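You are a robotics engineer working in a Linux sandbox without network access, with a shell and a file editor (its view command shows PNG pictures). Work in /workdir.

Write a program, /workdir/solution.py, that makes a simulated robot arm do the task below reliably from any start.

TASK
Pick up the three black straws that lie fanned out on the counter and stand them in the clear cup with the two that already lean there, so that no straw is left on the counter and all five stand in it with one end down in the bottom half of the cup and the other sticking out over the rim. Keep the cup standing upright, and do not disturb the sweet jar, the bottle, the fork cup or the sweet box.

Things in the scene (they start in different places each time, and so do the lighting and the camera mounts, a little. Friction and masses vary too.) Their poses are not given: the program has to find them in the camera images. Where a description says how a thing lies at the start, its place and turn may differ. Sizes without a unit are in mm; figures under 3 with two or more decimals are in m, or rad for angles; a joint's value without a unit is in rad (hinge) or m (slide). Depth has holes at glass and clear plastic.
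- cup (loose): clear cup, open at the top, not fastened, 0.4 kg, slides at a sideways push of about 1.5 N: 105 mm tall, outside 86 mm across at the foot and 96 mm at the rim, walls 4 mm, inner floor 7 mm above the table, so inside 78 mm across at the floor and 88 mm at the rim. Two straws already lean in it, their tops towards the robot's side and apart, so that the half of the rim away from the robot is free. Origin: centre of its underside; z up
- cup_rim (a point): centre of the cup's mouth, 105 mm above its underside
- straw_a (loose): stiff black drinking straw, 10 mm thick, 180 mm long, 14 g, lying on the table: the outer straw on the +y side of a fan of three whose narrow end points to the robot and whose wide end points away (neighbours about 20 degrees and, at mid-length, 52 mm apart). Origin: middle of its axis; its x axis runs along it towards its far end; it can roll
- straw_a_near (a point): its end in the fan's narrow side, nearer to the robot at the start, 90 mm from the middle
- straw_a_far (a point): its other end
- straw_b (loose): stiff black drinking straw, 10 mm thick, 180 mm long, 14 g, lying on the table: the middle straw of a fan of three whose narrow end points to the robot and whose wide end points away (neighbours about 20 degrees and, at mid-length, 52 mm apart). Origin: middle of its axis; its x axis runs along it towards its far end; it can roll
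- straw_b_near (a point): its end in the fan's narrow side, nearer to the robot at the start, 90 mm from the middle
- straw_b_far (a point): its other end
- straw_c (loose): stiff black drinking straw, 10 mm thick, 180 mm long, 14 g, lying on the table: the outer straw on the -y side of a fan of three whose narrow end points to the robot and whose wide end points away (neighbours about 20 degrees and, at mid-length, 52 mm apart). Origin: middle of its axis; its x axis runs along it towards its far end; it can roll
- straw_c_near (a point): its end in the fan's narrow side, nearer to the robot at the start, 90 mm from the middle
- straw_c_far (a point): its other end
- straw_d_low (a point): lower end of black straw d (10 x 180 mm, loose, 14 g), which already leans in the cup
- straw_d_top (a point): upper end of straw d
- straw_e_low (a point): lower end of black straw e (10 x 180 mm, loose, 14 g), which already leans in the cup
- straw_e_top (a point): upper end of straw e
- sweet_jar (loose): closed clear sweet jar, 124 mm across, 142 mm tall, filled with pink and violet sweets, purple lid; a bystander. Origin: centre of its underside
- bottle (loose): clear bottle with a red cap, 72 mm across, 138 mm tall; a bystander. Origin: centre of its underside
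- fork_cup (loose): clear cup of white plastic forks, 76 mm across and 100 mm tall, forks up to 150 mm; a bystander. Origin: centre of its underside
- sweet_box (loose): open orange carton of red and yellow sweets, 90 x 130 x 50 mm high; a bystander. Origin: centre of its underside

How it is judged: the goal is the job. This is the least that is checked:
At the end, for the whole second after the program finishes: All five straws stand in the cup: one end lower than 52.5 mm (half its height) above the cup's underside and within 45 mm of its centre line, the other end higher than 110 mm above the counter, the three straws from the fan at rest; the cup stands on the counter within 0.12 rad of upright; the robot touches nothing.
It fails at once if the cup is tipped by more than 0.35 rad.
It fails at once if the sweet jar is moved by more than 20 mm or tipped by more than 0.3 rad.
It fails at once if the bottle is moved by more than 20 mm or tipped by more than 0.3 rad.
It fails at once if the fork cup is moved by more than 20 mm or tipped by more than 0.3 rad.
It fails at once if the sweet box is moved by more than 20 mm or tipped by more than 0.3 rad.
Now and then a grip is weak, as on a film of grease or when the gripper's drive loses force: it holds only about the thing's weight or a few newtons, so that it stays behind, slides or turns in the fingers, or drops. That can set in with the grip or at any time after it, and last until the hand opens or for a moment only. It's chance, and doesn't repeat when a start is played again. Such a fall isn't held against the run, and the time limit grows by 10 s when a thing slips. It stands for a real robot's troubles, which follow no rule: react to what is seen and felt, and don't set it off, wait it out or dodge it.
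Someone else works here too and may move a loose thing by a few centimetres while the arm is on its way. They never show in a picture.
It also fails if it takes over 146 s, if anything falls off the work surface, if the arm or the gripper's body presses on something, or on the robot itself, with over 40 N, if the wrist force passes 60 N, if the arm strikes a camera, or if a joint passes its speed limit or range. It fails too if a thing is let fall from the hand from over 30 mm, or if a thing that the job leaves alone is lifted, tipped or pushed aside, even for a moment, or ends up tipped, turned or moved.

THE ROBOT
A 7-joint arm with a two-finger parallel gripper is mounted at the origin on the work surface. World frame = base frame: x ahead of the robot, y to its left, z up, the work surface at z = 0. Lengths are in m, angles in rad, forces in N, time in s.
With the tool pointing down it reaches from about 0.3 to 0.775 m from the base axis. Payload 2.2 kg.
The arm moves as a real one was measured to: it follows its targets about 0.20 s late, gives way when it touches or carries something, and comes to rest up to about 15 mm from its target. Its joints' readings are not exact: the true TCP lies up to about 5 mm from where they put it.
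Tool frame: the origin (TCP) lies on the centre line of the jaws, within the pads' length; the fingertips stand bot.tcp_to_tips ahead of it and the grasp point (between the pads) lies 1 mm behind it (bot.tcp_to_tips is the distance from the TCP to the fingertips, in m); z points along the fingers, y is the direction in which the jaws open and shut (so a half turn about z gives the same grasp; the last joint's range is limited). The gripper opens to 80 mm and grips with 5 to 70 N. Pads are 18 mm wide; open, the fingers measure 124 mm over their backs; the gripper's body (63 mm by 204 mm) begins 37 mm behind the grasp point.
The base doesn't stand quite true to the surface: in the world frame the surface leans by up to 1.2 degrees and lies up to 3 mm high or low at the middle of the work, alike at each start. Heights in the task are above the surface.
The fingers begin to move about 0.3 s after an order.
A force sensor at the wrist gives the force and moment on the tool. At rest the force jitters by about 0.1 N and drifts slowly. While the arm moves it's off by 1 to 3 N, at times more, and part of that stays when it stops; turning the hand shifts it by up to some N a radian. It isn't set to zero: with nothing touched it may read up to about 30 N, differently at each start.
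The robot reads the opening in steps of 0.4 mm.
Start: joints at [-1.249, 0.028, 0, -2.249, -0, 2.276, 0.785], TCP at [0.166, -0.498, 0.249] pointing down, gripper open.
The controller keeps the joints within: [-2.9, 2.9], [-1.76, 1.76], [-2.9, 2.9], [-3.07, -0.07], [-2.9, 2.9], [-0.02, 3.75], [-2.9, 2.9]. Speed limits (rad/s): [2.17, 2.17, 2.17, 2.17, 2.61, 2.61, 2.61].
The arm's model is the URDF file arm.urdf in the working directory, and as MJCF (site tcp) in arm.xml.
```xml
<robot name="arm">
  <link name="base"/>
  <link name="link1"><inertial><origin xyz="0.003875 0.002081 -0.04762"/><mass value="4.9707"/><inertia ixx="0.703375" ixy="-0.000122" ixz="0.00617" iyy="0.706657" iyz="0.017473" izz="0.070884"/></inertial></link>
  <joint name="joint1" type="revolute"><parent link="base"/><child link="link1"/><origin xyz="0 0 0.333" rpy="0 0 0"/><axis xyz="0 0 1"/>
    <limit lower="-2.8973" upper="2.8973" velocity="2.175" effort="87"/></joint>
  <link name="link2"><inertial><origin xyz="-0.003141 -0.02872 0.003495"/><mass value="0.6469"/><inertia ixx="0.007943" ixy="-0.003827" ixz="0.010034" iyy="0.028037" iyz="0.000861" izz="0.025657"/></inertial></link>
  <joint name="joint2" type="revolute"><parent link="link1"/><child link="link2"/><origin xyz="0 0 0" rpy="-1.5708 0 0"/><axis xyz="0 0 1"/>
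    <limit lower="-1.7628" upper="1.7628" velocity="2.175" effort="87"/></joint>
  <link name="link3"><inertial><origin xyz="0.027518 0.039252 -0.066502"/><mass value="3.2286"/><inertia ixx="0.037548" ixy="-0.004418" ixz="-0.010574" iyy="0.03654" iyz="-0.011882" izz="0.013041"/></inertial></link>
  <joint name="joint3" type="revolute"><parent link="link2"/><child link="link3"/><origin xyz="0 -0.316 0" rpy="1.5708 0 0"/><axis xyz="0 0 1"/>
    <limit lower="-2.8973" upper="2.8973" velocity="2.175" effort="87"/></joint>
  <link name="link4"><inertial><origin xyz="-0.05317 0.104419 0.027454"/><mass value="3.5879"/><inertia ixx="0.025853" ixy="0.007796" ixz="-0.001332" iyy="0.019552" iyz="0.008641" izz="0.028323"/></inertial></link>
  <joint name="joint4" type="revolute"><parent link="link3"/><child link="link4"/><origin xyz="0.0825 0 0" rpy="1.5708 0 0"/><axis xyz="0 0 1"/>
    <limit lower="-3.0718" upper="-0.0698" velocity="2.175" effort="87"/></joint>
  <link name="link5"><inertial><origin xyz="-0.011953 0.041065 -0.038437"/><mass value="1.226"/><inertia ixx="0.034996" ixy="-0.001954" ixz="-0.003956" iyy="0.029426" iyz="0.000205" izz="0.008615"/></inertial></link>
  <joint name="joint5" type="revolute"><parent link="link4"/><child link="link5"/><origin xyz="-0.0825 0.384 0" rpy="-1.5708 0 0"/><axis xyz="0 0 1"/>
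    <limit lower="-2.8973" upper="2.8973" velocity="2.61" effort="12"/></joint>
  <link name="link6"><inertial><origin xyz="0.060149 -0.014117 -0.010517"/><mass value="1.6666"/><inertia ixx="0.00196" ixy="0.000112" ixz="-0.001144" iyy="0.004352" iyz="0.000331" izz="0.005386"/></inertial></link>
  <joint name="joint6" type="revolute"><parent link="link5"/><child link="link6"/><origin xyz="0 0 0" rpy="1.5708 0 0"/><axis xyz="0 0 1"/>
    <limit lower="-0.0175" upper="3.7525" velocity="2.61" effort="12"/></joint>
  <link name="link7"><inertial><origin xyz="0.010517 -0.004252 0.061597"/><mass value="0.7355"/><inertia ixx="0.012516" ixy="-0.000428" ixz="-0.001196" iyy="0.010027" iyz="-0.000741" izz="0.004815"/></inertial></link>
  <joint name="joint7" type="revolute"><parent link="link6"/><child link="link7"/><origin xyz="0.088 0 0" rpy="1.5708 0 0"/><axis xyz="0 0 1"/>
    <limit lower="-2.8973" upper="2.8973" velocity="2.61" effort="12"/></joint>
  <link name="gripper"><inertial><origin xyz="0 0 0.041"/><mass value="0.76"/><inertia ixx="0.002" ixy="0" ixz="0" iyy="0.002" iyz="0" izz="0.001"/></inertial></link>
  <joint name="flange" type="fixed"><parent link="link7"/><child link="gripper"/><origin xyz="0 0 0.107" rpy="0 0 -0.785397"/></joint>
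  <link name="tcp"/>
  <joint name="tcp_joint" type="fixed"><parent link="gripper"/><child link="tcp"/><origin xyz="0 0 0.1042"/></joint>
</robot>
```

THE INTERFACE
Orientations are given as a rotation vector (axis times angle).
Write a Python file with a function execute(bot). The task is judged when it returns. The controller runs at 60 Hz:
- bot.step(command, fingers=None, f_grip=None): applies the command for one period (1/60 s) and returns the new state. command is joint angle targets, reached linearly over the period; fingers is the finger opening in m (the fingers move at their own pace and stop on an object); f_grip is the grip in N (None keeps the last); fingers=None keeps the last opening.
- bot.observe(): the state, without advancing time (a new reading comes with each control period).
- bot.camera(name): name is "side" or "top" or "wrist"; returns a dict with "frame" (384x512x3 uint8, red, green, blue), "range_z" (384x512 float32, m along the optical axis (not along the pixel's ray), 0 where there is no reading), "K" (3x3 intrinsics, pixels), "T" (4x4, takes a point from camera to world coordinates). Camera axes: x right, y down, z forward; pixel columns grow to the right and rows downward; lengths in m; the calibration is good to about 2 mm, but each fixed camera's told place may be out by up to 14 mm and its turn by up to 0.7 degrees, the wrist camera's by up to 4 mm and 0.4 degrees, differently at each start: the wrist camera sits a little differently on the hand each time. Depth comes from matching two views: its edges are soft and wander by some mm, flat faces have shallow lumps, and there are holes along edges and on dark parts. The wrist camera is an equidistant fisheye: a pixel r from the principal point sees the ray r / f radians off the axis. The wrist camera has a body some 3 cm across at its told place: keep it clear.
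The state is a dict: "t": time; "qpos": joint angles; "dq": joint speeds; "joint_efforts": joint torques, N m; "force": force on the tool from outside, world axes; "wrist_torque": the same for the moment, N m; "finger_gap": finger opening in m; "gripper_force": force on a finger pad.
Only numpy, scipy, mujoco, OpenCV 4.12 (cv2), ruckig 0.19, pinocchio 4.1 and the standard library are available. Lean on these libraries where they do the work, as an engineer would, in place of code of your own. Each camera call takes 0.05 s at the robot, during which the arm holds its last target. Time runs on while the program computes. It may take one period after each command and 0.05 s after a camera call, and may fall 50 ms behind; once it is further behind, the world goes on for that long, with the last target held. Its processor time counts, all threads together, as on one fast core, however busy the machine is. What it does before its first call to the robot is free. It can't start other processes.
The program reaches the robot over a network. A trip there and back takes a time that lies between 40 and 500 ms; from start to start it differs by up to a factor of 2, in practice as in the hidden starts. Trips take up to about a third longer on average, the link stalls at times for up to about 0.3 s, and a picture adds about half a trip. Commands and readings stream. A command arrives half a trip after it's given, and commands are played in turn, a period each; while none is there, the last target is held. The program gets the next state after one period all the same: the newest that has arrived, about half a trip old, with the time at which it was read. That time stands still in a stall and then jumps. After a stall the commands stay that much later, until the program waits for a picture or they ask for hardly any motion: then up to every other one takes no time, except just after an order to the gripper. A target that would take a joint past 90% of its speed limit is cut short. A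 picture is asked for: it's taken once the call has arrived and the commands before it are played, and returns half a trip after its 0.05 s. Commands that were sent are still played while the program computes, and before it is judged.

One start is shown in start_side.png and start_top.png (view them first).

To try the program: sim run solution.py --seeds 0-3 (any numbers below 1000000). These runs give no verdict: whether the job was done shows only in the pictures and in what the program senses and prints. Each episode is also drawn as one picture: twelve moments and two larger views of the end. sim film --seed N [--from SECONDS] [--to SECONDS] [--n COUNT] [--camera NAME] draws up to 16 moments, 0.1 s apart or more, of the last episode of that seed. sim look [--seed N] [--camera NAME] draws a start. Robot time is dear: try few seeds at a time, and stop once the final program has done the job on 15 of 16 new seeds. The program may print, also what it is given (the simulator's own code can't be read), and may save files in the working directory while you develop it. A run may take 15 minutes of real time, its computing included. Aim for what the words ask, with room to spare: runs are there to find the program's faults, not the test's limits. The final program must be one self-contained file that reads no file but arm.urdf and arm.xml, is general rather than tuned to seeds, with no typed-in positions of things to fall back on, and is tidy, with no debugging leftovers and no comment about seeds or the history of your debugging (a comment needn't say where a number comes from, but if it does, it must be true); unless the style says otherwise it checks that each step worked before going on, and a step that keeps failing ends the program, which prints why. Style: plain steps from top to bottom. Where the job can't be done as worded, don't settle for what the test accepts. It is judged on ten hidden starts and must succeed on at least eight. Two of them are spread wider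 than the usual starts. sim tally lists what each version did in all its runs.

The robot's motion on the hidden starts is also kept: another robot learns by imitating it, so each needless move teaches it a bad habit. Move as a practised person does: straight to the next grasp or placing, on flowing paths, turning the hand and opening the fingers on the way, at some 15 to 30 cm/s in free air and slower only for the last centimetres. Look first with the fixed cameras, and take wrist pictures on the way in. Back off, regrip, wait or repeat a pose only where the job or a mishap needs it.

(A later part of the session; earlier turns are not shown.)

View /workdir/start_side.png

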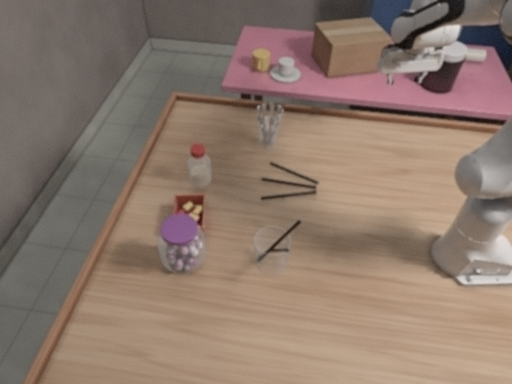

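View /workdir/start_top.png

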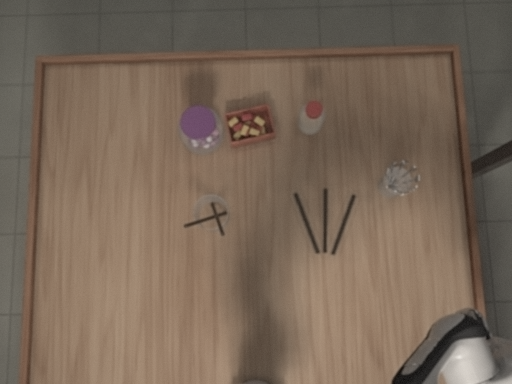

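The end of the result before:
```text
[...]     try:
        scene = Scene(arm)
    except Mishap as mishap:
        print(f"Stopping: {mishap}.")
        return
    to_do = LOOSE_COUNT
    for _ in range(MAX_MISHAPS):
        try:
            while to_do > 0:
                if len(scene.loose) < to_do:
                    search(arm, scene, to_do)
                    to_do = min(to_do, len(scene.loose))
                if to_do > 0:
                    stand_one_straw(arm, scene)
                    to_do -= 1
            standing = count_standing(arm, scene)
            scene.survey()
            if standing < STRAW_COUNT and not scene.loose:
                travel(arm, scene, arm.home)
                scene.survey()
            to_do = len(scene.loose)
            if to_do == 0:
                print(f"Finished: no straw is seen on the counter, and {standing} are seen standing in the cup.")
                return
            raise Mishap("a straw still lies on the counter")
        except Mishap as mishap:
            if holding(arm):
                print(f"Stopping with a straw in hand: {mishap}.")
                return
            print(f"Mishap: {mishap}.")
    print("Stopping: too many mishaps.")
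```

```bash
cd /workdir; python - <<'E'
import sys;sys.path.insert(0,'dev');from ed import Ed
e=Ed('solution.py');rep,between=e.rep,e.between
rep('''    arm.hold(2.5, until=lambda: arm.gap < 0.004 or arm.gap < 0.0105 and arm.state["gripper_force"] > 5)
''','''    arm.hold(2.5, until=lambda: arm.gap < 0.012)
    arm.hold(0.1)
''')
between("        return not holding(arm) or above_rim","    seen = find_held",'''        return above_rim and (not holding(arm) or was_firm and not firm(arm))

    if not arm.move(*legs, stop_if=trouble):
        raise Mishap("the grip gave way above the cup")
    view, pos, rot = scene.wrist.look()
''')
rep('''    seen = find_held(view, pos, rot)
    tail''','''    seen = find_held(view, pos, rot) if holding(arm) else None
    tail''')
between("        self.loose = []\n        for name","    def cup_points",'''        self.loose = []
        for name in ("top", "side"):
            view = View(self.arm.picture(name))
            offset = self.offset if name == "top" and self.offset is not None else 0
            self.add([straw - view.on_counter(straw) * UP + offset for straw in find_loose(view, self.cup)])

    def add(self, straws):
        """Add the straws that are not known yet."""
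        self.loose += [straw for straw in straws if all(mismatch(straw, other) > 0.04 for other in self.loose)]

''')
rep("    scene.loose += [straw for straw in known if all(mismatch(straw, other) > 0.045 for other in scene.loose)]\n","    scene.add(known)\n")
between("        self.cup = find_cup(top,","        self.bystanders = ",'''        guess = np.median(tops[crowd > 0.6 * crowd.max()], axis=0)
        cup = find_cup(top, guess, 0.08)
        if cup is None:
            cup = find_cup(View(arm.picture("side")), guess, 0.08)
        if cup is None:
            raise Mishap("the cup is not seen")
        # Until the wrist camera has seen them, things are taken to stand at z = 0.
        self.cup, level = cup * [1, 1, 0], top.on_counter(cup) * UP
''')
rep("find_standing(top, self.cup)]","find_standing(top, self.cup + level)]")
rep("        self.cup = self.cup - level\n","")
rep('''from the nearest point."""
    pos, rot = forward(q)''','''from the nearest point or the counter."""
    pos, rot = forward(q)''')
rep("[np.sqrt(np.sum((points - centre) ** 2, axis=1).min()) - radius for","[min(np.linalg.norm(points - centre, axis=1).min(), centre[2]) - radius for")
rep('''LANDINGS = [(OPENING, 0, 0), (0.026, 0, 1), (0.024, 0.025, 4), (0.024, 0.045, 5), (0.024, 0.065, 6)]   # opening, slide, cost
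''','')
rep("OWN_BASE = ",'''
# Ways for the fingers to land: opening, distance from the end they then slide to, cost.
LANDINGS = [(OPENING, 0, 0), (0.026, 0, 1), (0.024, 0.025, 4), (0.024, 0.045, 5), (0.024, 0.065, 6)]
# The robot's base as points, and its wrist and forearm as balls: joint, centre, radius.
OWN_BASE = ''')
rep('''def shortfall(value, wanted, scale):
''','''def shortfall(value, wanted, scale):
    """Cost of a value that stays below what is wanted."""
''')
rep('''        self.rub = np.zeros(7)
        self.bias = np.zeros(7)
        self.trim = np.zeros(7)
''','''        self.rub = np.zeros(7)       # the way each joint last turned, -1 to 1
        self.bias = np.zeros(7)      # fades in to BIAS
        self.trim = np.zeros(7)      # torque learnt from the tracking error
''')
rep('''                    (shortfall(hand_clearance(pos + slide * direction, rot, neighbours, opening), 0.010, 0.0015) + extra,
                     opening, slide) for opening, slide, extra in LANDINGS)
''','''                    (extra + shortfall(hand_clearance(pos + run * direction, rot, neighbours, width), 0.010, 0.0015),
                     width, run) for width, run, extra in LANDINGS)
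                slide = slide * direction
''')
rep("way_in = pos + slide * direction +","way_in = pos + slide +");rep("opening, slide * direction)))","opening, slide)))")
rep('''    beyond = origin - np.outer(tail + np.arange(1, 4) * 0.001, direction) + STRAW_RADIUS * np.cross([0, 1, 0], direction)
''','''    facing = origin + STRAW_RADIUS * np.cross([0, 1, 0], direction)
    beyond = facing - np.outer(tail + np.array([0.001, 0.002, 0.003]), direction)
''')
rep('''def stand_one_straw(arm, scene):
''','''def stand_one_straw(arm, scene):
    """Take one straw from the counter to the cup."""
''')
between("            if to_do == 0:\n","        except Mishap as mishap:\n            if holding",'''            if to_do > 0:
                raise Mishap("a straw still lies on the counter")
            if standing < STRAW_COUNT:
                print(f"Stopping: no straw is seen on the counter, but only {standing} can be made out in the cup.")
            else:
                print("Done: all the straws stand in the cup.")
            return
''')
e.save()
E
cat > dev/t2.py <<'E'
import sys; sys.path.insert(0,'.');sys.path.insert(0,'dev')
from v import *
for f in sorted(glob.glob('data/r*.pkl')):
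  L=pickle.load(open(f,'rb'))
  if 'cal' not in L: continue
  top=View(L['shots'][0][1]);P=top.points[top.black&(top.heights>.07)&(top.heights<TALLEST)];c=L['ev'][0][3];n=np.linalg.norm((P-c)[:,:2],axis=1)<.12
  o=[]
  for i,(nm,s,st,w) in enumerate(L['shots']):
    if w=='count_standing' and nm=='wrist':
      v=View({**s,'T':L['cal'][i][2]},True);c=find_cup(v,L['ev'][-1][3],.07);Q=v.straw_points(v.black&(v.heights>.015)&(v.heights<TALLEST)&(np.linalg.norm(v.points[...,:2]-c[:2],axis=-1)<.095))
      for sg in find_standing(v,c):
        o.append('%d/%.0f'%((line_distance(Q,sg[:1],unit(sg[1]-sg[0])[None])<.004).sum(),1000*(sg[1,2]-c[2])))
  print(n.sum(),(~n).sum(),len(find_loose(top,c)),o)
E
export OMP_NUM_THREADS=1; python dev/t2.py; awk 'length>120' solution.py; python dev/syn.py fan 0 40 | cut -c1-150
```

```text
65 2 3 ['267/155', '302/165', '242/155', '202/152', '229/162']
82 0 3 ['289/159', '241/154', '201/155', '169/156', '185/152']
60 1 3 ['258/153', '216/156', '177/156', '187/152', '173/155']
51 2 3 ['241/154', '209/152', '191/153', '195/190', '149/154']
65 5 3 ['276/153', '230/153', '233/155', '176/153', '152/158']
74 0 3 ['198/158', '252/154', '184/152', '180/156', '157/154']
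51 2 3 ['273/152', '229/156', '222/156', '174/152', '75/159']
60 1 3 []
88 2 3 ['292/155', '213/151', '231/154', '164/158', '101/155']
58 5 3 ['271/156', '272/171', '271/154', '182/151', '212/165']
57 0 3 ['298/156', '257/155', '186/155', '216/152', '133/159']
86 2 3 ['256/153', '243/157', '243/168', '222/153', '109/151']
76 5 3 ['219/157', '265/153', '238/155', '176/152', '109/159', '79/160']
68 3 3 ['287/161', '260/155', '223/156', '235/152', '154/152']
69 0 3 ['231/169', '199/155', '198/152', '132/162', '110/153']
60 3 3 ['274/167', '308/154', '285/173', '197/151', '226/153']
78 0 3 ['285/156', '247/154', '260/176', '225/154', '69/146']
83 5 3 []
79 2 3 ['254/152', '198/154', '193/190', '176/153', '176/190']
6 1 no loose straw can be reached with room for the hand [ 0.4281 -0.0377] [ 0.5833 -0.1939] yaw -0.54 dc 0.133 [(8, 5, 1, [0.51, -0.18], [0.6, -0.8])
12 0 tight [0.004 0.995 0.037 0.052 0.007 0.159] [ 0.4902 -0.053 ] [0.6139 0.0448]
19 1 no loose straw can be reached with room for the hand [ 0.4335 -0.0794] [0.6038 0.0442] yaw 0.09 dc 0.129 []
fan bad 2 of 40 [[0.0042 0.0047 0.0154 0.0267 0.0067 0.0197]
 [0.0159 0.0049 0.0336 0.0385 0.0139 0.0445]
 [0.0568 0.0372 0.057  0.0576 0.0192 0.1184]]
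```

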